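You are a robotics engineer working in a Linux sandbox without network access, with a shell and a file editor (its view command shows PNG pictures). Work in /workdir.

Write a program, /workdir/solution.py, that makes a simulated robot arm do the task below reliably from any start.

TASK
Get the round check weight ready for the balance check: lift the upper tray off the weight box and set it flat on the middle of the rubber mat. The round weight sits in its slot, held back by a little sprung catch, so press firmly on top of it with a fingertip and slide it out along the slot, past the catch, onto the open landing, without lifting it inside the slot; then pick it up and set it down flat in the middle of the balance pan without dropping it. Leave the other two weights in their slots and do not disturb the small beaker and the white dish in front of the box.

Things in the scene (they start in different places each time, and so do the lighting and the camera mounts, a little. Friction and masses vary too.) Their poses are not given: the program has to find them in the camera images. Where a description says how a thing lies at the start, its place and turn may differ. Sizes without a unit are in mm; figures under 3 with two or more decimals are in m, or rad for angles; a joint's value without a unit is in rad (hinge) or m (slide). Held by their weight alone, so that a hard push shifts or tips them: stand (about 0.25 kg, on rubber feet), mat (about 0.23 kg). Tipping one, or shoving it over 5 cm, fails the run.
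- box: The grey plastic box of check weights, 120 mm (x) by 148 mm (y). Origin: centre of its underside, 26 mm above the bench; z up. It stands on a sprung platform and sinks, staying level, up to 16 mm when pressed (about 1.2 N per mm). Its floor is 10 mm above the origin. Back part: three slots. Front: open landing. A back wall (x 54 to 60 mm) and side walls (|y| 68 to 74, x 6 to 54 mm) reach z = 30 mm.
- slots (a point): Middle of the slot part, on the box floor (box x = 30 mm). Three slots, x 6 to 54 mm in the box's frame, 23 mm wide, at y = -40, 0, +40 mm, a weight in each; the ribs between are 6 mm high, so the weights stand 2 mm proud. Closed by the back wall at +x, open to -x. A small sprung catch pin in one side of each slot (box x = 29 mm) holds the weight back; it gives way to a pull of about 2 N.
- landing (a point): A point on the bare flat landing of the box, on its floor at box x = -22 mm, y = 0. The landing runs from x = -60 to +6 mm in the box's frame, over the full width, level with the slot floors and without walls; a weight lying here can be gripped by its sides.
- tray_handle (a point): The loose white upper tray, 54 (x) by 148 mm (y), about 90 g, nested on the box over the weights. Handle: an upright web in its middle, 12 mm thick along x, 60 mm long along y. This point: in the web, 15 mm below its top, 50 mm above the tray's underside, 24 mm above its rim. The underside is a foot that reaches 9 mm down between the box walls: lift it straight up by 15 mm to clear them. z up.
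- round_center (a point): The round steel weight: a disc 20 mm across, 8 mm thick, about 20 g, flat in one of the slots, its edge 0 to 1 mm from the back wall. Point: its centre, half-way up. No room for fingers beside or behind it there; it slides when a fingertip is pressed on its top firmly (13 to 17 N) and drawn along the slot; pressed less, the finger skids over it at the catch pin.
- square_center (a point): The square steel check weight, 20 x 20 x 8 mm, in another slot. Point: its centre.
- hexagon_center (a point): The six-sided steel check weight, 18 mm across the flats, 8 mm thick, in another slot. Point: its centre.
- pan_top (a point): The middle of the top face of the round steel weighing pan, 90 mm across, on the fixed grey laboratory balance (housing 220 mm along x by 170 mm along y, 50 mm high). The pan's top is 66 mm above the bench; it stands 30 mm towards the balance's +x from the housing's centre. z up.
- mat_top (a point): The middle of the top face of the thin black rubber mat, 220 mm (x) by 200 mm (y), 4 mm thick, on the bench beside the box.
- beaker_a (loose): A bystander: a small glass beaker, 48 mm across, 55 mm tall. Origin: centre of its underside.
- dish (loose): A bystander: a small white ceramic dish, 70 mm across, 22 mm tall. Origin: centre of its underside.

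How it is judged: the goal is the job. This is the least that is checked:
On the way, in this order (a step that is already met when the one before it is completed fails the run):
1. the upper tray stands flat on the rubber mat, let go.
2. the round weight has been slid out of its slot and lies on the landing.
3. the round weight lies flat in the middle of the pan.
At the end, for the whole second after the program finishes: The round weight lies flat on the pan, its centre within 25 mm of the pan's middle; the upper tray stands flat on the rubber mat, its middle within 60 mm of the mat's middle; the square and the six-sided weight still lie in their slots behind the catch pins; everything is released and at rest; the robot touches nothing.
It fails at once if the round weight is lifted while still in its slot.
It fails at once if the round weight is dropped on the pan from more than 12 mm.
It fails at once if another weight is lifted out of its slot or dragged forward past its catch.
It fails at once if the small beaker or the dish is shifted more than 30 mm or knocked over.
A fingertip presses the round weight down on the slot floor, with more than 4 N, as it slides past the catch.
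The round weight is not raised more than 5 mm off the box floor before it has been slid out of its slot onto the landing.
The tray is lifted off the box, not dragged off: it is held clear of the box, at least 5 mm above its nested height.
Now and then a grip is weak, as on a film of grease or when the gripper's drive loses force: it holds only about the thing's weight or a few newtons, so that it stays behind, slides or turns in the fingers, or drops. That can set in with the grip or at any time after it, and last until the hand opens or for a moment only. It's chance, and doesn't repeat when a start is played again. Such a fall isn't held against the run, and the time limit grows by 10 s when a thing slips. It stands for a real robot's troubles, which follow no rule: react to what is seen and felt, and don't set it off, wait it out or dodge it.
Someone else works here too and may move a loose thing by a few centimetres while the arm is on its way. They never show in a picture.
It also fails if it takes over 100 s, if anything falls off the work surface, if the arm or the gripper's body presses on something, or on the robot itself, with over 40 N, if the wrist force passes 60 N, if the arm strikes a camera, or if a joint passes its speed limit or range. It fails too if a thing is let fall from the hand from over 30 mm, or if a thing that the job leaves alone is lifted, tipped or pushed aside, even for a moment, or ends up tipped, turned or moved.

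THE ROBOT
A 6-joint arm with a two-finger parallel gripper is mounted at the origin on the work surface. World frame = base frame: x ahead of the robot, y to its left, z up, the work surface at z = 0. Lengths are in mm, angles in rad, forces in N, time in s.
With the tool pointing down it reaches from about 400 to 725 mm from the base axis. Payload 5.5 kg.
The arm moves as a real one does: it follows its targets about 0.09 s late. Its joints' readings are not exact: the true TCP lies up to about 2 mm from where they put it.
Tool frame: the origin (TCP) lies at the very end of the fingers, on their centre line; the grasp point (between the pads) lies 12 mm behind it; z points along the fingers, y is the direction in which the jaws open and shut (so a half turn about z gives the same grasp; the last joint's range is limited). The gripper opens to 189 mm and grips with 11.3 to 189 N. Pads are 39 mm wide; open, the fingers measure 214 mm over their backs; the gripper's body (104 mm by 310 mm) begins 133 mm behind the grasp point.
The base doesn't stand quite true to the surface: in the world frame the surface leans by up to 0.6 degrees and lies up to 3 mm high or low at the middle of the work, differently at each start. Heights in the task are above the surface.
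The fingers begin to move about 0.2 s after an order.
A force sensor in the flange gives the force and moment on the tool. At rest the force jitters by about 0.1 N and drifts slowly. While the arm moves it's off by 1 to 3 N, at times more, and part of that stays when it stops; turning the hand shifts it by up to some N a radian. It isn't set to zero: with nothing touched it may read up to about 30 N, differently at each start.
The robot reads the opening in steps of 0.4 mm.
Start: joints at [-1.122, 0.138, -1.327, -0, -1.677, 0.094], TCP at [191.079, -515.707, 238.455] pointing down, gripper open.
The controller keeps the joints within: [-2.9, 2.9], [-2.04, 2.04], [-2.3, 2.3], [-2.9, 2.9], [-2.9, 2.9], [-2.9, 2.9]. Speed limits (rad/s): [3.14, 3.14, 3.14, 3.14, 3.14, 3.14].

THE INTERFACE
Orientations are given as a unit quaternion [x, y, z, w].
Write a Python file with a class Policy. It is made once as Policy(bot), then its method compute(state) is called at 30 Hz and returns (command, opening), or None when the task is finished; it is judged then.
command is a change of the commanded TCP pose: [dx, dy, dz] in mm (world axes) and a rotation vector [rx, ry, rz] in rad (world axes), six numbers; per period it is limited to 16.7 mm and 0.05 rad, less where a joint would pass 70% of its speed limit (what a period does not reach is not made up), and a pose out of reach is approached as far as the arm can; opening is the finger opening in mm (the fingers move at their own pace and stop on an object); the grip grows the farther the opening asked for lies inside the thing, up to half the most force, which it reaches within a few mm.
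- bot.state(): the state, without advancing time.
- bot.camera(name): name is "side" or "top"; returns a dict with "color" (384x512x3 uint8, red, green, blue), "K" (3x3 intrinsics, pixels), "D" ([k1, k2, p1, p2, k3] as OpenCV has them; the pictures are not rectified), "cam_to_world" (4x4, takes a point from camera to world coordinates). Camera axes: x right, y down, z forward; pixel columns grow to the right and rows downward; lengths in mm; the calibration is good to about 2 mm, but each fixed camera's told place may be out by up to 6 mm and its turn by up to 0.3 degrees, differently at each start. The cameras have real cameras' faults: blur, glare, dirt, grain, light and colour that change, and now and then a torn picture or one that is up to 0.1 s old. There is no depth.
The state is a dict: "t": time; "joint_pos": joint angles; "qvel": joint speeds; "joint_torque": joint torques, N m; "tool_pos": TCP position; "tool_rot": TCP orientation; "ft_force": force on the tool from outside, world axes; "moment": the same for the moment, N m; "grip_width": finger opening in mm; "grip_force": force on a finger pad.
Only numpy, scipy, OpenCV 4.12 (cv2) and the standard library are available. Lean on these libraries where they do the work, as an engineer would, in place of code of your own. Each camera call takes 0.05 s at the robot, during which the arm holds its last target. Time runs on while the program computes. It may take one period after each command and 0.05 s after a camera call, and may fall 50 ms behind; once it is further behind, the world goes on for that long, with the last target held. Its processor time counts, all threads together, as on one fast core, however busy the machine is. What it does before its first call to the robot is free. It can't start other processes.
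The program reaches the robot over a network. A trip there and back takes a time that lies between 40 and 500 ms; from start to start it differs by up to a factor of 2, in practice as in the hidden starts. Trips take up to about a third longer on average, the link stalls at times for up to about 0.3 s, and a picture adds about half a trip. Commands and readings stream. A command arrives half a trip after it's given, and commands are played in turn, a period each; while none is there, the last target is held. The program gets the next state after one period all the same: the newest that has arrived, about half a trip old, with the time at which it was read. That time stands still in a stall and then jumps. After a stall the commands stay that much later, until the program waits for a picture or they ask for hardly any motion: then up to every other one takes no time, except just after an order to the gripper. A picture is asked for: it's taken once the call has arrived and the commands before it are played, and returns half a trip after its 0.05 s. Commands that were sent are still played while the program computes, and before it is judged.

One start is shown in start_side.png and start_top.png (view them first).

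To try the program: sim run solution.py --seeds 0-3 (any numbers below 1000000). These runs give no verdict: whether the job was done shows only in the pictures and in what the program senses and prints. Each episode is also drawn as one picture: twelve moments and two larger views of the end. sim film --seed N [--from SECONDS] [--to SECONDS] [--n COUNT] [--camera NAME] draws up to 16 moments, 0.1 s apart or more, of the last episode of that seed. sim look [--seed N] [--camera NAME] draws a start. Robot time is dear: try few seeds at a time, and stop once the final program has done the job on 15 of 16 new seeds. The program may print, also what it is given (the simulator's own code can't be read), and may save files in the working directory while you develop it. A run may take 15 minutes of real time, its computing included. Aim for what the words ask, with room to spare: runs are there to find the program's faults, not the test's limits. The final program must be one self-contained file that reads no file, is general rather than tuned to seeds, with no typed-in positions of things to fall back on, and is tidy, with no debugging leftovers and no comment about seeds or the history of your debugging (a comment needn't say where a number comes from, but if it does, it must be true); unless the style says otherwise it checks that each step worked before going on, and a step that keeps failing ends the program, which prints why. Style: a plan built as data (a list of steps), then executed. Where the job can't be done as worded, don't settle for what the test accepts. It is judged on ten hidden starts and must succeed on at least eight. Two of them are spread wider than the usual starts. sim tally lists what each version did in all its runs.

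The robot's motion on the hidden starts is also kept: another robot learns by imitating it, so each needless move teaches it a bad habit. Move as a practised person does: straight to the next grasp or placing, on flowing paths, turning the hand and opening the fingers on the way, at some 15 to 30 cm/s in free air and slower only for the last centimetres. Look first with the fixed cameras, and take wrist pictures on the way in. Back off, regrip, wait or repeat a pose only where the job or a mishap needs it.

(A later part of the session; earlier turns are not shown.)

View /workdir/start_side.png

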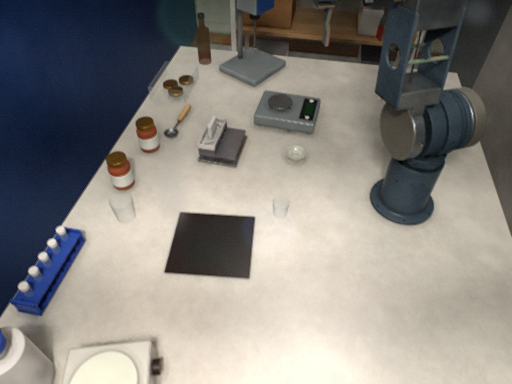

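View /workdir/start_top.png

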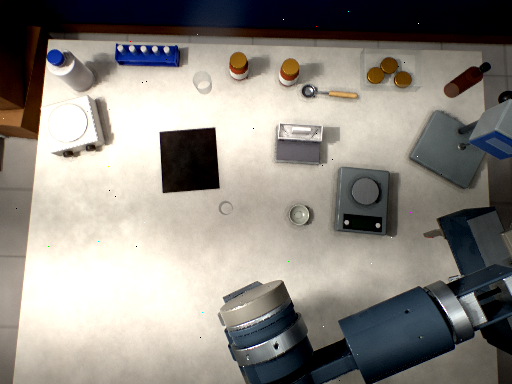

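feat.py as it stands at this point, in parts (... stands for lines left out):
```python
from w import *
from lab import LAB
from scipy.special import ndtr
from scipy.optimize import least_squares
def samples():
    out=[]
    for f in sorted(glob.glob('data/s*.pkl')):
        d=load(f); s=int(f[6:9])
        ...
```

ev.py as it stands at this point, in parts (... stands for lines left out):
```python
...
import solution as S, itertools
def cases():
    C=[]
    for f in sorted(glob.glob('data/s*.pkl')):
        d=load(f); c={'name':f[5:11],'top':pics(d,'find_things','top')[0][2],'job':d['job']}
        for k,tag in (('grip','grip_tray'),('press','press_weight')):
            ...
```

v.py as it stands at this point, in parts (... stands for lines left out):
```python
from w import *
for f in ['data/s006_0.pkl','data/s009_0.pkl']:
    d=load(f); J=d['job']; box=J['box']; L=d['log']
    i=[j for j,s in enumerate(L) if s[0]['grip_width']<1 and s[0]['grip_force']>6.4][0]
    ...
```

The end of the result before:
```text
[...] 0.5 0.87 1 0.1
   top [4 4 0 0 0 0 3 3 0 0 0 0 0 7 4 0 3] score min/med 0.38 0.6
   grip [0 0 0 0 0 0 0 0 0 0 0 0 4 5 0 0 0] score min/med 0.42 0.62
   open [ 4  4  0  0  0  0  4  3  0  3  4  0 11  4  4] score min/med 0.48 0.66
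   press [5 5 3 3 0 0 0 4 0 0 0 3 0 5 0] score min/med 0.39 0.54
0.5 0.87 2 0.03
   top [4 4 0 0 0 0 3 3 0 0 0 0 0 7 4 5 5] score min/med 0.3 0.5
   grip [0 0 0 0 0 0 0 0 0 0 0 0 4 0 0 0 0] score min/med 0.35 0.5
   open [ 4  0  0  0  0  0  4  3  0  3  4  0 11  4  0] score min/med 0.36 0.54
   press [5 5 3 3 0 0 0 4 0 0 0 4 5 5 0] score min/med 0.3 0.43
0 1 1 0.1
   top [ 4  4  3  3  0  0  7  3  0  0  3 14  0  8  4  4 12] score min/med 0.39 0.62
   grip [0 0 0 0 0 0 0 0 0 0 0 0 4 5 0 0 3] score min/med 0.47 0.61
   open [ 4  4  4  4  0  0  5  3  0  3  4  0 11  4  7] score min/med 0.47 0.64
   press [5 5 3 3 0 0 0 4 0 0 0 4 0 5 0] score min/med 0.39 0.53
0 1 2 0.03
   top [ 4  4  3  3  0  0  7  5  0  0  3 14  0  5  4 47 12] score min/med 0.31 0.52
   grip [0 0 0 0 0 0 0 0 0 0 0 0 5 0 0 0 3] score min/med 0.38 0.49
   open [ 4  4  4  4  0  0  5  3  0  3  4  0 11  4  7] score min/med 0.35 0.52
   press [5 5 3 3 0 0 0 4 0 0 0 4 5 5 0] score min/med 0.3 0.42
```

```bash
cd /workdir; sed -i 's/^SIGNED, UNSIGNED, SOFT, TSOFT = .*/SIGNED, UNSIGNED, SOFT, TSOFT = 0.6, 0.8, 2.0, 0.1/' solution.py; cat > v.py <<'E'
from ev import *
C=cases(); A=[]
for c in C:
    if 'press' not in c: continue
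    g=c['job']['box'].copy()
    if c['name']=='s008_0': g=np.array([494,1,0,.2])
    r=[]
    for k,m in (('grip',FULL_BOX),('press',OPEN_BOX)):
        v=c[k]; v.K[:2,2]+=c['grip_sh']-c[k+'_sh']
        r.append(locate(v,m,g,'',least=0))
    t=locate_slots(c['open'],r[0]); 
    h=c['job'].get('bench_z',c['job'].get('top',np.nan)-45)
    A.append(np.r_[(r[1]-r[0])[[0,1]],100*(r[1]-r[0])[3],c['press_sh']-c['grip_sh'],(r[0]-t)[:2],100*(r[0]-t)[3],h]); print(c['name'],A[-1])
print(np.nanmean(A,0),np.nanstd(A,0))
E
python3 v.py; for s in $(seq 20 51); do sim look --seed $s --camera top >/dev/null; done; cat > v2.py <<'E'
from w import *
import time
sh=pics(load('data/s004_0.pkl'),'find_things','top')[0][2]; ims=[]
for i in range(3,51):
    v=View(dict(sh,color=cv2.imread('pics/look_%d.png'%i)[...,::-1])); im=v.color[...,::-1].astype(np.uint8).copy()
    sc=[]
    for m in (MAT,BALANCE,FULL_BOX):
        p,s=search(v,m,np.array([560.,0,0,0]),(155,60),np.radians(np.arange(-42,43,7)),1.5); p,s=search(v,m,p,6,np.radians([-8,-4,0,4,8])); p=refine(v,m,p); v.ignore(place(p,m.points)); sc.append(s)
        L=v.labels(m,p,np.zeros(2,int),np.array([512,384]),1); im[(L!=np.roll(L,1,0))|(L!=np.roll(L,1,1))]=(0,0,255)
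    im=im[90:250,85:425].copy(); cv2.putText(im,'%d %s'%(i+1,np.array(sc)),(0,155),0,.5,(255,0,0)); ims.append(im)
grid(ims,6)
E
python3 v2.py
```

View /workdir/pics/a.png

```text
s000_0 [-1.15  0.97  1.28  0.38 -0.88 -0.36  0.61  0.06   nan]
s000_1 [-1.09  0.94  1.14  0.38 -0.5  -0.78 -0.05  0.01  3.52]
s001_0 [ 0.02  2.01 -0.07  0.12  0.38  1.03  0.88  0.15   nan]
s001_1 [ 0.27  1.75 -0.35  0.38  0.38  0.53  0.87  0.17 -0.58]
s002_0 [-1.2   1.97  2.47  0.38  0.   -5.57  2.44 -1.43  0.86]
s002_1 [-1.07  1.47  2.09  0.5   0.12 -6.27  3.97 -1.39  1.14]
s003_0 [-4.01  1.69 -0.01  0.75 -0.38 -0.9   7.64 -0.62  0.48]
s004_0 [-2.34  1.45 -0.41  0.12 -0.88  4.12 -4.36  0.49  3.88]
s005_1 [-1.09  0.23  0.47  0.38  0.12 -0.4   6.51 -0.28  1.25]
s006_0 [-0.77 -0.22  0.15  0.5   0.12 -1.15  4.51  0.2   3.25]
s007_0 [-3.08  0.93  1.73  0.75 -0.12 -0.85  1.73 -1.17  3.78]
s008_0 [ 2.76  0.65 -3.09 -0.12 -0.25  0.75  8.56 -0.07  0.  ]
s009_0 [-0.32  2.53 -0.23  0.    0.25 -4.83  2.4  -0.58  1.3 ]
s010_0 [-1.09 -0.46 -0.01  0.62 -1.12  3.43 -0.07  0.47  1.83]
s011_0 [ 0.09 -0.79  1.44  0.25 -0.12  6.19  3.53 -1.21 -0.39]
[-0.94  1.01  0.44  0.36 -0.19 -0.34  2.61 -0.35  1.56] [1.5  0.94 1.31 0.25 0.46 3.31 3.22 0.65 1.52]
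```

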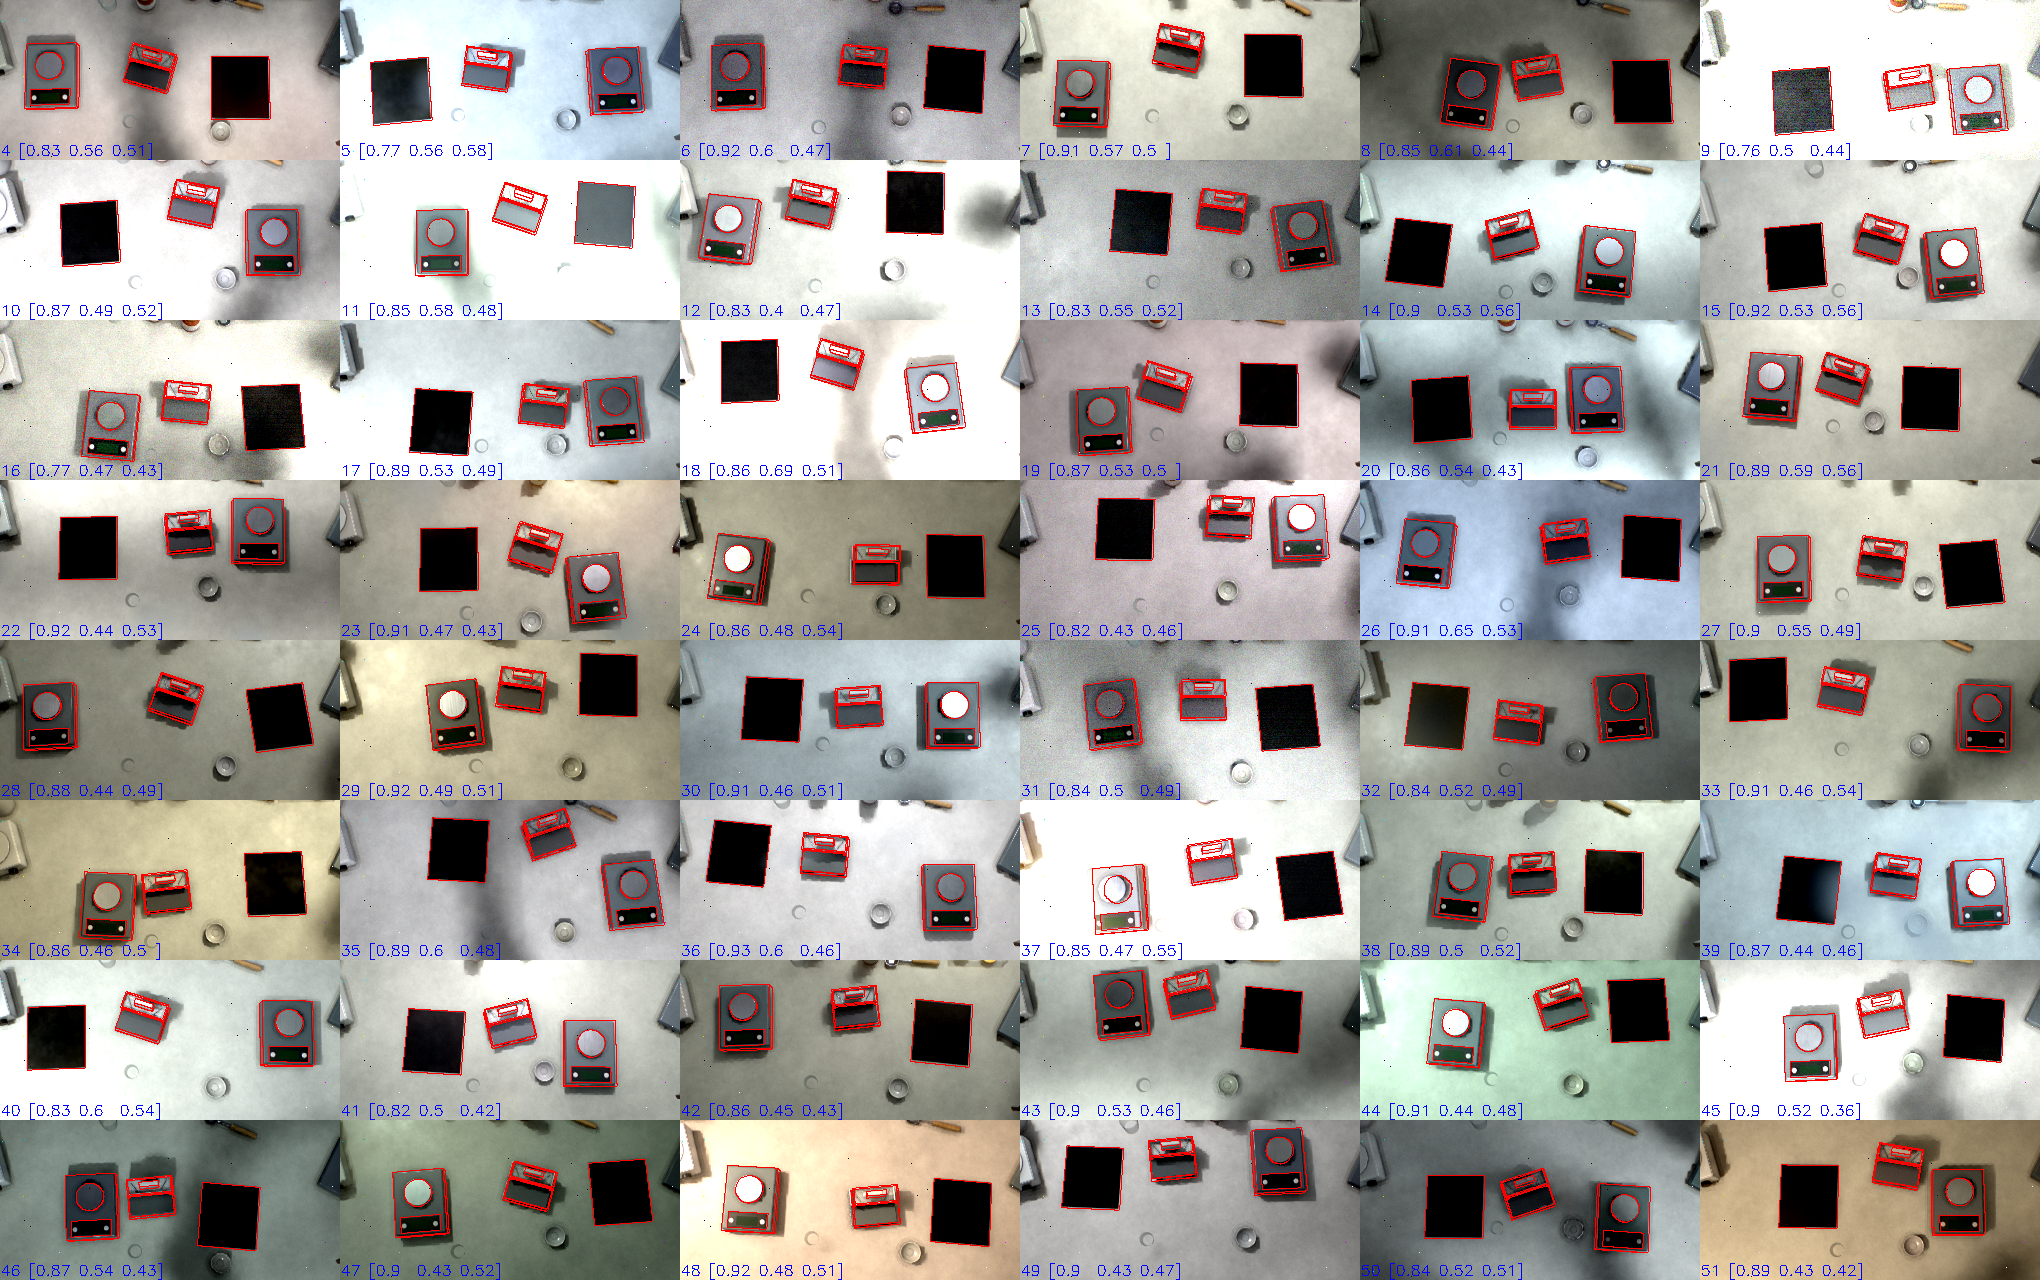

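```bash
cd /workdir; cat > v.py <<'E'
from ev import *
C=cases(); seen=set(); P=[]
for c in C:
    if c['name'][:4] in seen: continue
    seen.add(c['name'][:4])
    P+=[(k,c[k+'_p']) for k in ('grip','press') if k in c]
print('mean shifts',[np.mean([pad_shift(View(p[2]),hp(p[3]),p[3]['grip_width']) for k,p in P if k==kk],0) for kk in ('grip','press')])
def fm(z0,z1,g,t):
    def f(width,ahead):
        gap=width/2+g
        spans = [(-width/2 - 12.5, -gap - t, 0.0), (-gap - t, -gap, 1.0), (gap, gap + t, 1.0), (gap + t, width/2 + 12.5, 0.0)]
        pr=[]
        for x0,x1,red in spans if ahead else spans[::-1]:
            o=rectangle(x0,x1,-19.5,19.5); pr+=[(o,z0,z1,red),(o,z1,z1,0.)]
        return Model(pr,0.)
    return f
ml=cv2.minMaxLoc; sc=[]
def spy(a): r=ml(a); sc.append(r[1]); return r
cv2.minMaxLoc=spy
for z1 in (45,48,51,54):
  for g,t in ((0,2.5),(0,1.5),(.7,2),(1.4,2)):
    S.finger_model=fm(0,z1,g,t); out=[]
    for kk in ('grip','press'):
        sc.clear(); sh=np.mean([pad_shift(View(p[2]),hp(p[3]),p[3]['grip_width']) for k,p in P if k==kk and p[3]['t']>0],0); out+=[round(np.mean(sc),4),sh]
    print(z1,g,t,*out)
cv2.minMaxLoc=ml; S.finger_model=fm(0,47,0,2.5)
ims=[]
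for k,p in P:
    if k=='grip':
        h=hp(p[3]); v=View(p[2],pad_shift(View(p[2]),h,p[3]['grip_width'])); ims.append(overlay(v,S.finger_model(p[3]['grip_width'],(v.eye-h[:3])[:2]@[np.cos(h[3]),np.sin(h[3])]>0),h,11,22))
grid(ims[:12],4)
E
python3 v.py
```

View /workdir/pics/a.png

```text
mean shifts [array([-1.27, -0.59]), array([-0.81, -0.73])]
45 0 2.5 0.9387 [-1.29 -0.84] 0.9343 [-0.84 -0.98]
45 0 1.5 0.9384 [-1.45 -0.66] 0.9381 [-0.84 -0.97]
45 0.7 2 0.9438 [-1.19 -0.7 ] 0.9303 [-0.82 -0.74]
45 1.4 2 0.9423 [-1.05 -0.59] 0.8972 [-0.8  -0.43]
48 0 2.5 0.9388 [-1.27 -0.45] 0.9375 [-0.8 -0.6]
48 0 1.5 0.9381 [-1.4  -0.28] 0.9401 [-0.79 -0.63]
48 0.7 2 0.9436 [-1.14 -0.28] 0.9317 [-0.79 -0.39]
48 1.4 2 0.9415 [-0.97 -0.22] 0.9015 [-0.76 -0.07]
51 0 2.5 0.9346 [-1.21 -0.07] 0.9367 [-0.74 -0.23]
51 0 1.5 0.9337 [-1.35  0.11] 0.9393 [-0.74 -0.24]
51 0.7 2 0.9392 [-1.1   0.08] 0.9306 [-0.74 -0.07]
51 1.4 2 0.9372 [-0.94  0.14] 0.8965 [-0.72  0.26]
54 0 2.5 0.9268 [-1.16  0.28] 0.9307 [-0.71  0.13]
54 0 1.5 0.9261 [-1.31  0.5 ] 0.9329 [-0.7   0.15]
54 0.7 2 0.9311 [-1.04  0.46] 0.9219 [-0.7   0.31]
54 1.4 2 0.9296 [-0.88  0.54] 0.8895 [-0.68  0.61]
```

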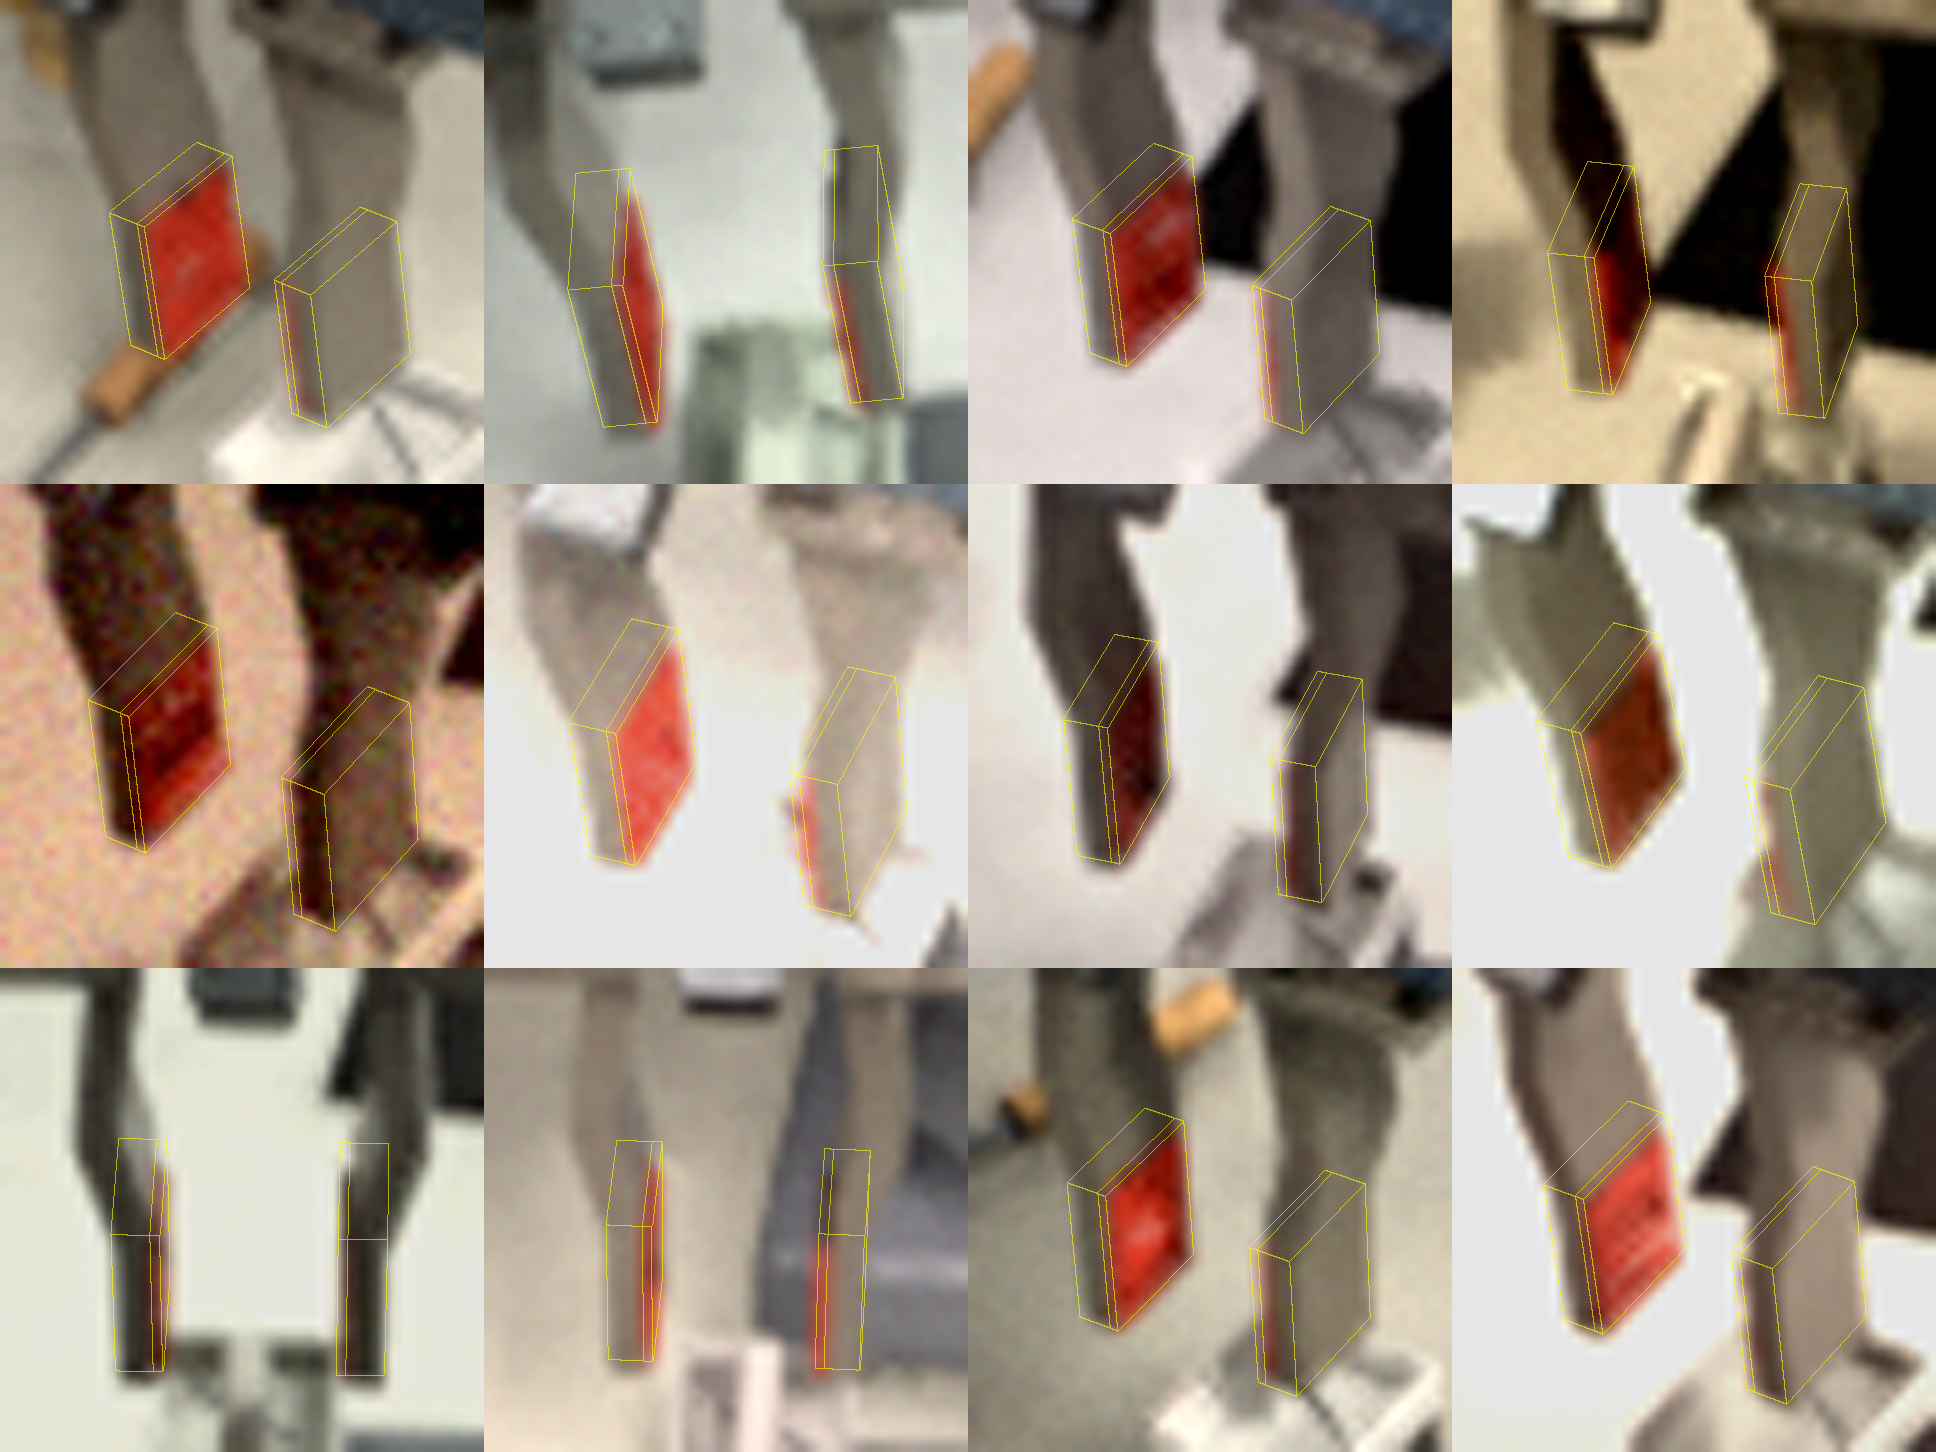

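```bash
cd /workdir; python3 - <<'E'
import re
s=open('solution.py').read()
def rep(a,b,n=1):
    global s
    assert s.count(a)>=1,a
    s=s.replace(a,b)
def between(a,b,new):
    global s
    i=s.index(a); j=s.index(b,i); s=s[:i]+new+s[j:]
between('#CLASSIFIER','# ---------------------------------------------------------------- motion','''Look = namedtuple("Look", "x radius squareness blotchiness")


def look_of_weight(x, y, grey):
    """Fit a disc and a square to the pixels of one slot, given at x, y from the slot's line in the weights' top plane."""
    edge = 1.5
    level = np.median(grey[np.hypot(x - WEIGHT_X, y) < 7.5])
    contrast = max(level - np.percentile(grey, 10), 1.0)
    without_glints = np.minimum(grey, level + 0.15 * contrast) / contrast
    wall = ndtr((x - 54) / edge)
    ribs = [ndtr((side * y - 11.5) / edge) * (1 - wall) for side in (-1, 1)]
    slot_floor = ndtr((31 - x) / edge) * ndtr((11.5 - np.abs(y)) / edge)

    def misfit(shape, power):
        distance = (np.abs(x - shape[0]) ** power + np.abs(y - shape[1]) ** power) ** (1 / power)
        columns = np.column_stack([np.ones_like(x), wall, *ribs, slot_floor, ndtr((shape[2] - distance) / edge)])
        return without_glints - columns @ np.linalg.lstsq(columns, without_glints, rcond=None)[0]

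    disc, square = (least_squares(misfit, [WEIGHT_X, 0, 9.3], args=(power,), max_nfev=20) for power in (2, 6))
    inside = ndtr((6.8 - np.hypot(x - disc.x[0], y - disc.x[1])) / 0.7) + 1e-6
    even = np.polyval(np.polyfit(x, grey, 1, w=np.sqrt(inside)), x)
    blotchiness = np.sqrt(np.average((grey - even) ** 2, weights=inside)) / contrast
    return Look(disc.x[0], disc.x[2], np.log(disc.cost / square.cost), blotchiness)


def tell_weights(view, box):
    """The y of the round and of the six-sided weight's slot, and the log odds that they are this way round.

    The six-sided weight looks smaller than the round one, its top gleams unevenly, and it tends to lie off its place.
    """
    corner, size = view.window(SLOT_AREA, box, 3)
    pixels = np.mgrid[:size[0], :size[1]].reshape(2, -1).T + corner
    x, y, _ = local(box, view.on_plane(pixels, WEIGHT_TOP)).T
    grey, looks = view.grey[pixels[:, 1], pixels[:, 0]], {}
    for slot in SLOTS_Y:
        own = (x > 29) & (x < 56.5) & (np.abs(y - slot) < 15)
        looks[slot] = look_of_weight(x[own], y[own] - slot, grey[own])
    del looks[max(looks, key=lambda slot: looks[slot].squareness + 0.3 * looks[slot].radius)]
    scores = {slot: 4 * look.radius - 3 * np.log(look.blotchiness + 0.03) - 2 * abs(look.x - WEIGHT_X)
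              for slot, look in looks.items()}
    six_sided, round_one = sorted(scores, key=scores.get)
    return round_one, six_sided, scores[round_one] - scores[six_sided]


''')
rep('''    def on_plane(self, pixel, z):
        flat = cv2.undistortPoints(np.reshape(pixel, (1, 1, 2)).astype(float), self.K, self.D)[0, 0]
        ray = self.rotation @ np.r_[flat, 1.0]
        return self.eye + ray * (z - self.eye[2]) / ray[2]
''','''    def on_plane(self, pixels, z):
        """Where the rays through one or more pixels reach the height z."""
        flat = cv2.undistortPoints(np.reshape(pixels, (-1, 1, 2)).astype(float), self.K, self.D)[:, 0]
        rays = np.c_[flat, np.ones(len(flat))] @ self.rotation.T
        return np.squeeze(self.eye + rays * (z - self.eye[2]) / rays[:, 2:])
''')
rep("from scipy.spatial.transform import Rotation","from scipy.optimize import least_squares\nfrom scipy.spatial.transform import Rotation\nfrom scipy.special import ndtr")
rep("from itertools import permutations, product","from itertools import product")
rep('''    return np.dstack([SIGNED * x, SIGNED * y, UNSIGNED * (x * x - y * y), UNSIGNED * 2 * x * y]) * (size / (size + soften))[..., None]


SIGNED, UNSIGNED, SOFT, TSOFT = 0.6, 0.8, 2.0, 0.1
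''','''    return np.dstack([0.6 * x, 0.6 * y, 0.8 * (x * x - y * y), 1.6 * x * y]) * (size / (size + soften))[..., None]
''')
rep("SOFT * (0.004 + np.median(np.linalg.norm(slope, axis=2)))","0.008 + 2 * np.median(np.linalg.norm(slope, axis=2))")
rep('''        template = edge_channels(slopes(view.draw(model, pose + [0, 0, 0, turn], corner, size, model.shades, 2), sigma), TSOFT)
''','''        drawn = view.draw(model, pose + [0, 0, 0, turn], corner, size, model.shades, 2)
        template = edge_channels(slopes(drawn, sigma), 0.1)
''')
between("    gap = width / 2\n","    prisms = []","""    pad, finger, back = width / 2 + np.array([0.7, 2.7, 12.5])
    spans = [(-back, -finger, 0.0), (-finger, -pad, 1.0), (pad, finger, 1.0), (finger, back, 0.0)]
""")
rep("(outline, 0, 47, red), (outline, 47, 47, 0.0)","(outline, 0, 49, red), (outline, 49, 49, 0.0)")
between("def locate(view","def survey",'''def locate(view, model, guess, name, reach=22):
    """The pose of a thing that lies within a few centimetres of the guess."""
    pose, score = search(view, model, guess, reach, np.radians([-12, -8, -4, 0, 4, 8, 12]))
    if score < 0.22:
        raise Mishap(f"the {name} is not to be seen (match {score:.2f})")
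    return refine(view, model, pose)


''')
rep(', "open box", least=0.3)',', "open box")'); rep(', reach=8, least=0.25)',', reach=8)')
rep("PRESS_X = 37.5 ","PRESS_X = 37.0 ")
rep("SAFE_Z = 140.0 ","PROBE_LENGTH = 12.0     # a weight drawn this far rides on the catch pin but has not passed it\nSURE = 4.5              # log odds from which the pictures alone decide which weight is the round one\nSAFE_Z = 140.0 ")
rep('''        self.upward.append(state["ft_force"][2])''','''        self.upward.append(state["ft_force"][2])
        self.moment = np.asarray(state["moment"])''')
rep('''            unloaded = self.width''','''            yield from self.wait(2 * PERIOD)
            unloaded = self.width''')
rep("abs(unloaded - grip.width) > 1.5","not -1.1 < unloaded - grip.width < 1.6")
between("class Job:","Step = namedtuple",'''class Job:
    """The steps of the plan and their recoveries, and what has been learnt about the scene."""

    def __init__(self, bot, arm):
        self.bot, self.arm = bot, arm
        self.mat = self.balance = self.box = None
        self.tray = None                    # its pose, once it no longer lies nested on the box
        self.grasp = None                   # the hand's pose at the last grip
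        self.side_shifts = []               # corrections to the side camera, in pixels
        self.top_offset = np.zeros(4)       # correction to poses from the top camera
        self.bench_z = 0.0                  # the bench's height, as felt at the box
        self.open_view = None               # the top view with all weights in their slots
        self.box_from_top = None            # the box's pose in that view
        self.slot = self.other_slot = None  # the y of the round and of the six-sided weight's slot
        self.odds = 0.0                     # the log odds that these two are the right way round
        self.probed = set()                 # slots whose weight has been felt at the catch
        self.along = dict.fromkeys(SLOTS_Y, WEIGHT_X)   # each weight's x in the box's frame
        self.beside_finger = None           # from the pressing fingertip to the weight's centre
        self.weight = None                  # the pose of the round weight's underside, once out of its slot
        self.weight_on_box = True
        self.weight_was_held = False

    def note(self, *words):
        print(*words)

    # Looking

    def shot(self, camera):
        shot = self.bot.camera(camera)
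        self.arm.sense(self.bot.state())
        return shot

    def top_view(self, count):
        shots = [self.shot("top") for _ in range(count)]
        return View(dict(shots[0], color=np.mean([shot["color"] for shot in shots], axis=0)))

    def side_view(self, calibrate):
        """A side view without the hand. An empty hand, once at rest, corrects the calibration by its pads."""
        yield from self.arm.wait(0.27 if calibrate else 0.1)
        shot = self.shot("side")
        shift = pad_shift(View(shot), self.arm.pose, self.arm.width) if calibrate else None
        if shift is not None:
            self.side_shifts.append(shift)
        if not self.side_shifts:
            raise Mishap("the finger pads are not to be seen")
        view = View(shot, np.mean(self.side_shifts[-2:], axis=0))
        view.ignore_hand(self.arm.pose, self.arm.width)
        return view

    def pan(self):
        return pose_at(self.balance + self.top_offset, PAN_X, 0, PAN_Z + self.bench_z)

    def is_at_pan(self, pose):
        return apart(pose, self.pan()) < 12

    # Steps

    def find_things(self):
        self.mat, self.balance, self.box = survey(self.top_view(1))
        yield from ()

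    def grip_tray(self):
        arm, nested = self.arm, self.tray is None
        tray = pose_at(self.box, TRAY_X, 0, TRAY_Z) if nested else self.tray
        above = raised(tray, HANDLE_TOP + 18)
        arm.opening = 46
        yield from arm.move(*([] if above[2] > SAFE_Z - 15 else [at_height(above, SAFE_Z)]), above)
        view = yield from self.side_view(calibrate=True)
        if nested:
            self.box = locate(view, FULL_BOX, self.box, "box")
            tray = pose_at(self.box, TRAY_X, 0, TRAY_Z)
        else:
            tray = locate(view, TRAY, tray, "tray", reach=10)
        self.grasp = raised(tray, TRAY_GRIP_Z)
        yield from arm.move(raised(self.grasp, 35), self.grasp, speed=120, watch=arm.expect_untouched)
        yield from arm.grip(TRAY_GRIP)

    def place_tray(self):
        arm, rest = self.arm, MAT_Z + TRAY_GRIP_Z
        yield from arm.move(at_height(arm.target, SAFE_Z), at_height(self.mat, SAFE_Z - 15), at_height(self.mat, rest + 34),
                            watch=arm.expect_holding)
        arm.opening = TRAY_GRIP.light
        view = yield from self.side_view(calibrate=False)
        view.ignore(place(raised(arm.pose, -TRAY_GRIP_Z), TRAY.points))
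        self.note("mat score", search(view, MAT, self.mat, 22, np.radians([-4, 0, 4]))[1])
        with suppress(Mishap):              # the hand may hide too much of the mat; then it stays as last seen
            self.mat = locate(view, MAT, self.mat, "mat")
        yield from arm.move(at_height(self.mat, rest + 18), at_height(self.mat, rest + 3.5), speed=80, watch=arm.expect_holding)
        yield from arm.touch_down(rest - 22, arm.expect_holding)
        self.note("tray down", arm.pose[2] - rest, arm.squeeze)
        arm.opening = 40
        yield from arm.wait(PERIOD)

    def find_round_weight(self):
        self.open_view = self.top_view(3)
        self.box_from_top = locate_slots(self.open_view, self.box)
        self.slot, self.other_slot, self.odds = tell_weights(self.open_view, self.box_from_top)
        self.note("slot", self.slot, self.other_slot, round(self.odds, 1), self.box - self.box_from_top)
        yield from self.arm.open(40)

    def reach_weight(self):
        arm, clear_of_handle = self.arm, MAT_Z + HANDLE_TOP + 13
        above = self.over_weight(WALL_Z + 16)
        # Coming in from this side takes up the base joint's friction in the direction that the slide needs.
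        sideways = np.array([-above[1], above[0]]) / np.hypot(*above[:2])
        above[:2] += 8 * sideways * np.sign(sideways @ [np.cos(above[3]), np.sin(above[3])])

        def shut_when_clear():
            if arm.target[2] > clear_of_handle:
                arm.opening = 0

        if apart(arm.target, above) > 110:
            rise = at_height(arm.target, max(arm.target[2], clear_of_handle + 15))
            yield from arm.move(rise, raised(above, 22), above, watch=shut_when_clear)
        else:
            yield from arm.move(at_height(arm.target, above[2]), above, radius=8)
        view = yield from self.side_view(calibrate=True)
        box = locate(view, OPEN_BOX, self.box, "box")
        self.note("box", self.box, box - self.box)
        if apart(box, self.box) < 6:
            box = (2 * box + self.box) / 3
            box[3] = (box[3] + self.box_from_top[3]) / 2
        if apart(box, self.box_from_top) < 16:
            self.top_offset[:2] = (box - self.box_from_top)[:2]
        self.box = box

    def press_weight(self):
        arm = self.arm
        yield from arm.move(self.over_weight(WALL_Z + 8), self.over_weight(WEIGHT_TOP - 5), speed=50, watch=self.expect_off_walls)
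        for _ in range(round(4 / PERIOD)):
            self.expect_off_walls()
            top = arm.pose[2] + arm.pressure / BOX_SPRING
            if arm.pressure > 13 and abs(arm.pose[2] - arm.target[2]) < 2:
                break
            wanted = top - PRESS_FORCE / BOX_SPRING
            yield arm.aim(raised(arm.target, np.clip(0.5 * (wanted - arm.target[2]), -30 * PERIOD, 30 * PERIOD)))
        self.note("top", top - WEIGHT_TOP, arm.pressure)
        self.bench_z = top - WEIGHT_TOP - 1
        if not 13 < arm.pressure < 18 or abs(self.bench_z) > 8:
            raise Mishap(f"the fingertip is not on the weight ({arm.pressure:.0f} N, met at a height of {top:.0f} mm)")
        self.beside_finger = (pose_at(self.box, self.along[self.slot], self.slot, 0) - arm.pose)[:2]

    def feel_weight(self):
        """Where the pictures leave a doubt: on the catch pin a disc's drag falls off, while a flat side's goes on rising."""
        if self.odds > SURE or self.slot in self.probed:
            return
        self.probed.add(self.slot)
        arm, start, felt = self.arm, local(self.box, self.arm.pose[:3])[0], []
        across = [np.sin(self.box[3]), -np.cos(self.box[3]), 0]
        for command in chain(self.draw_to(WEIGHT_X - PROBE_LENGTH, 14), arm.wait(0.8, lambda: felt[-1][0] > 11)):
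            felt.append((start - local(self.box, arm.pose[:3])[0], arm.moment @ across))
            yield command
        self.felt = np.array(felt)
        way, drag = np.transpose(felt)
        early, late = drag[(way > 4) & (way < 8)], drag[(way > 9.3) & (way < 11)]
        if len(early) and len(late):
            self.odds += np.clip((early.max() - late.mean() - 0.02) / 0.02, -SURE - 1, SURE + 1)
            self.note("felt", early.max() - late.mean(), self.odds)
        if self.odds < 0:
            raise Mishap("this one feels six-sided")

    def slide_weight(self):
        yield from self.draw_to(LANDING_X, 45)
        self.weight = yield from self.lift_fingertip(opening=40)
        self.weight_on_box = True

    def grip_weight(self):
        arm = self.arm
        self.grasp = raised(self.weight, WEIGHT_GRIP_Z)
        above = raised(self.grasp, 11)
        arm.opening = 40
        if apart(arm.target, above) > 100:
            yield from arm.move(at_height(above, arm.target[2]), above)
        else:
            yield from arm.move(at_height(above, max(above[2], arm.target[2] - 10)), above, speed=120)
        yield from arm.open(40)
        if self.weight_on_box:
            yield from arm.move(self.grasp, speed=40)
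        else:
            yield from arm.touch_down(self.grasp[2] - 10)
            if arm.pose[2] > self.grasp[2] + 3.5:
                raise Mishap("the fingers came down on something")
            self.grasp = raised(arm.target, WEIGHT_GRIP_Z)
            yield from arm.move(self.grasp)
        yield from arm.grip(WEIGHT_GRIP)
        self.weight_was_held = True
        self.note("width", arm.width + arm.squeeze * WEIGHT_GRIP.give)

    def place_weight(self):
        arm = self.arm
        rest = raised(self.pan(), WEIGHT_GRIP_Z)
        rest[3] = max(arm.target[3], least_yaw(rest))

        def ease_when_near():
            arm.expect_holding()
            if np.linalg.norm((arm.target - rest)[:3]) < 20:
                arm.opening = WEIGHT_GRIP.light

        if not self.is_at_pan(self.grasp):
            yield from arm.move(at_height(arm.target, rest[2] + 22), raised(rest, 22), raised(rest, 4), watch=ease_when_near)
            yield from arm.touch_down(rest[2] - 10, arm.expect_holding)
            self.note("weight down", arm.pose[2] - rest[2], arm.squeeze)
        yield from arm.open(36)

    def withdraw(self):
        yield from self.arm.move(raised(self.arm.target, 70))
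        yield from self.arm.wait(0.2)

    # Working the weight with the fingertip

    def over_weight(self, z):
        return pose_at(self.box, min(self.along[self.slot] - 2, PRESS_X), self.slot, z)

    def expect_off_walls(self):
        if self.arm.pressure > 1 and self.arm.pose[2] > WALL_Z - 4.5:
            raise Mishap("the fingertip came down on the box's wall")

    def draw_to(self, x, speed):
        """Slide the pressed weight along its slot's line, keeping up the force."""
        arm, trim = self.arm, 0.0
        ahead = x - local(self.box, np.r_[arm.target[:2] + self.beside_finger, 0])[0]
        for pose in trajectory([arm.target, pose_at(arm.target, ahead, 0, 0)], speed):
            if not 9 < arm.pressure < 22:
                raise Mishap(f"the press changed to {arm.pressure:.0f} N")
            trim += 0.03 * (arm.pressure - PRESS_FORCE) / BOX_SPRING
            yield arm.aim(raised(pose, trim))

    def lift_fingertip(self, opening):
        """Let the box rise and leave the weight; returns the weight's pose."""
        arm = self.arm
        yield from arm.move(at_height(arm.target, WEIGHT_TOP + self.bench_z + 6), speed=50)
        arm.opening = opening
        yield from arm.wait(1.5, lambda: arm.pressure < 0.3)
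        return np.r_[arm.pose[:2] + self.beside_finger, FLOOR_Z + self.bench_z, self.box[3]]

    # Recoveries; each returns the step to go on with.

    def back_off(self, height):
        """Let go and rise to the given height."""
        arm = self.arm
        yield from arm.brake()
        if arm.opening > 0:
            yield from arm.open(max(arm.opening, 40))
        yield from arm.move(at_height(arm.target, max(height, arm.target[2])))

    def was_left_behind(self, height):
        return apart(self.arm.pose, self.grasp) < 12 and self.arm.pose[2] - self.grasp[2] < height

    def look_again(self):
        yield from self.arm.wait(0.3)
        return Job.find_things

    def retry_tray_grip(self):
        yield from self.back_off(TRAY_Z + HANDLE_TOP + 18)
        return Job.grip_tray

    def recover_tray(self):
        arm, lost_at = self.arm, self.arm.pose
        if self.was_left_behind(50):
            self.tray = raised(self.grasp, -TRAY_GRIP_Z)
            yield from arm.brake()
            return Job.grip_tray
        yield from self.back_off(SAFE_Z)
        yield from arm.move(np.r_[self.balance[:2], SAFE_Z, max(arm.target[3], least_yaw(self.balance))])
        yield from arm.wait(0.2)
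        view = self.top_view(2)
        self.mat = locate(view, MAT, self.mat, "mat")
        self.tray = find_tray(view, lost_at, self.box, self.mat)
        self.note("tray", self.tray, self.mat)
        if apart(self.tray, self.mat) > 15:
            return Job.grip_tray
        yield from arm.move(at_height(self.mat, SAFE_Z))
        return Job.find_round_weight

    def retry_look(self):
        yield from self.back_off(SAFE_Z)
        return Job.find_round_weight

    def retry_press(self):
        yield from self.back_off(WALL_Z + 16)
        return Job.reach_weight

    def take_other_weight(self):
        """Push this weight back towards its place and turn to the other one."""
        if self.odds >= 0:
            return (yield from self.recover_weight())
        yield from self.draw_to(WEIGHT_X - 2, 25)
        left_at = yield from self.lift_fingertip(opening=0)
        self.along[self.slot] = local(self.box, left_at[:3])[0]
        self.note("put back at", self.along[self.slot])
        self.slot, self.other_slot, self.odds = self.other_slot, self.slot, -self.odds
        return Job.reach_weight

    def retry_lift(self):
        lost_at = self.arm.pose
        if self.is_at_pan(lost_at):
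            self.weight, self.weight_on_box = at_height(lost_at, self.pan()[2]), False
        elif not self.was_left_behind(25):
            return (yield from self.recover_weight())
        yield from self.arm.brake()
        return Job.grip_weight

    def recover_weight(self):
        """Clear the top camera's view and find out where the round weight is."""
        arm, lost_at = self.arm, self.arm.pose
        yield from arm.brake()
        if arm.opening > 0:
            yield from arm.open(40)
        yield from arm.move(at_height(arm.target, 105), at_height(self.mat, 105))
        yield from arm.wait(0.2)
        view = self.top_view(3)
        box = locate_slots(view, self.box - self.top_offset)
        self.box, self.box_from_top = box + self.top_offset, box
        spot = find_loose_weight(view, self.open_view, box, self.balance, lost_at)
        self.note("spot", spot, None if spot is None else local(box, spot))
        if spot is None:
            if self.weight_was_held:
                raise Mishap("the round weight is nowhere to be seen")
            self.along[self.slot] = weight_along_slot(view, box, self.slot)
            return Job.reach_weight
        x, y, _ = local(box, spot)
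        self.weight_on_box = spot[2] == FLOOR_Z
        if self.weight_on_box and x > -12 and abs(y - self.slot) < 4:
            self.along[self.slot] = x
            return Job.reach_weight
        self.weight = raised(np.r_[spot, jaw_direction(spot, box, self.balance)] + self.top_offset, self.bench_z)
        return Job.grip_weight


''')
rep('''    Step("press a fingertip on the round weight", Job.press_weight, Job.retry_press),
''','''    Step("bring the fingertips over the round weight", Job.reach_weight, Job.retry_press),
    Step("press on it", Job.press_weight, Job.retry_press),
    Step("make sure that it is the round one", Job.feel_weight, Job.take_other_weight),
''')
rep("index = actions.index(action) if action else len(PLAN)","index = actions.index(action)")
rep("from itertools import product","from contextlib import suppress\nfrom itertools import chain, product")
rep("def distance_to(",'''def apart(a, b):
    """The distance between two poses or points, seen from above."""
    return np.hypot(a[0] - b[0], a[1] - b[1])


def distance_to(''')
between("def find_loose_weight","def weight_along_slot",'''def find_loose_weight(view, before, box, balance, near):
    """The middle of the underside of a disc that has turned up near a place since the earlier view, or None."""
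    now = np.log(view.grey + 15)
    change = now - np.log(before.grey + 15)
    scores = np.max([np.minimum(roundness(now, r), roundness(change, r)) for r in (3.0, 4.0)], axis=0)
    broad = blur(change, 4)
    scores[np.abs(broad - np.median(broad)) > 0.7] = 0      # the arm has moved there
    pixels = np.argwhere(scores > 0.04)[:, ::-1]
    best, best_score = None, 0.04
    for pixel in pixels:
        spot = underside(view, pixel, box, balance)
        x, y, _ = local(box, spot)
        on_rim = -6 < distance_to(box, 60, 74, spot) < 12
        in_slots = 24 < x < 66 and abs(y) < 78
        towards_mat = y * np.sign(local(box, balance[:3])[1]) < -90
        score = scores[pixel[1], pixel[0]] * np.exp(-(apart(spot, near) / 200) ** 2)
        if score > best_score and not (on_rim or in_slots or towards_mat):
            best, best_score = spot, score
    print("disc score", best_score, len(pixels))
    return best


def underside(view, pixel, box, balance):
    """The point under a weight whose top is seen at this pixel, on whatever it lies on there."""
    pan, housing, floor, bench = (np.r_[view.on_plane(pixel, z + WEIGHT_HEIGHT)[:2], z] for z in (PAN_Z, HOUSING_Z, FLOOR_Z, 0))
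    if apart(pan, pose_at(balance, PAN_X, 0, 0)) < 45:
        return pan
    if distance_to(balance, 110, 85, housing) < 0:
        return housing
    return floor if distance_to(box, 60, 74, floor) < 0 else bench


''')
open('solution.py','w').write(s)
E
cat > t.py <<'E'
from w import *
from lab import LAB
import time
for f in sorted(glob.glob('data/s*.pkl')):
    d=load(f); v=topview(d)
    if v is None: continue
    box=locate_slots(v,d['job'].get('box_from_top',d['job']['box'])); t=time.time()
    r,h,o=tell_weights(v,box); got=''.join('R' if y==r else 'H' if y==h else 'S' for y in SLOTS_Y); lab=LAB.get(int(f[6:9]),'?')
    print(f[5:11],got,lab,'' if got==lab else 'XXXX',round(o,1),round(time.time()-t,3))
E
python3 t.py; cat > v.py <<'E'
from w import *
ims=[]
for f in ['data/s005_1.pkl','data/s009_0.pkl','data/s010_0.pkl','data/s011_0.pkl']:
    d=load(f); J=d['job']; P=[p[2] for p in pics(d,'recover_weight','top')][-3:]
    b=View(dict(P[0],color=np.mean([s['color'] for s in P],0))); a=topview(d); box=locate_slots(b,J['box'])
    pan=pose_at(J['balance'],30,0,66); sp=find_loose_weight(b,a,box,J['balance'],pan); print(sp,pan)
    ims.append(zoom(b,pan[:3],8,28)[0])
grid(ims,4)
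E
python3 v.py
```

View /workdir/pics/a.png

```text
s000_0 HSR HSR  5.3 0.03
s000_1 HSR HSR  6.5 0.035
s001_0 SRH SRH  8.1 0.018
s001_1 SRH SRH  7.7 0.018
s002_0 SHR SHR  6.1 0.021
s002_1 SHR SHR  5.9 0.025
s003_0 RHS RHS  3.9 0.044
s004_0 SRH SRH  11.5 0.031
s005_1 HSR HSR  1.1 0.031
s006_0 SHR SHR  6.3 0.037
s007_0 RHS RHS  6.8 0.035
s008_0 SHR SHR  9.6 0.018
s009_0 HRS HRS  4.7 0.017
s010_0 SHR SHR  3.7 0.029
s011_0 RSH RSH  5.9 0.028
disc score 0.06464757424923705 3207
[ 494.57 -346.45   66.  ] [ 503.62 -351.65   66.      0.04]
disc score 0.15222727317822413 2741
[ 469.18 -326.13   66.  ] [ 470.97 -327.35   66.      0.1 ]
disc score 0.237205988417392 3722
[ 499.52 -305.69   66.  ] [ 496.8  -301.97   66.     -0.04]
disc score 0.09756310332722698 1309
[478.71 271.33  66.  ] [481.51 269.63  66.     0.01]
```

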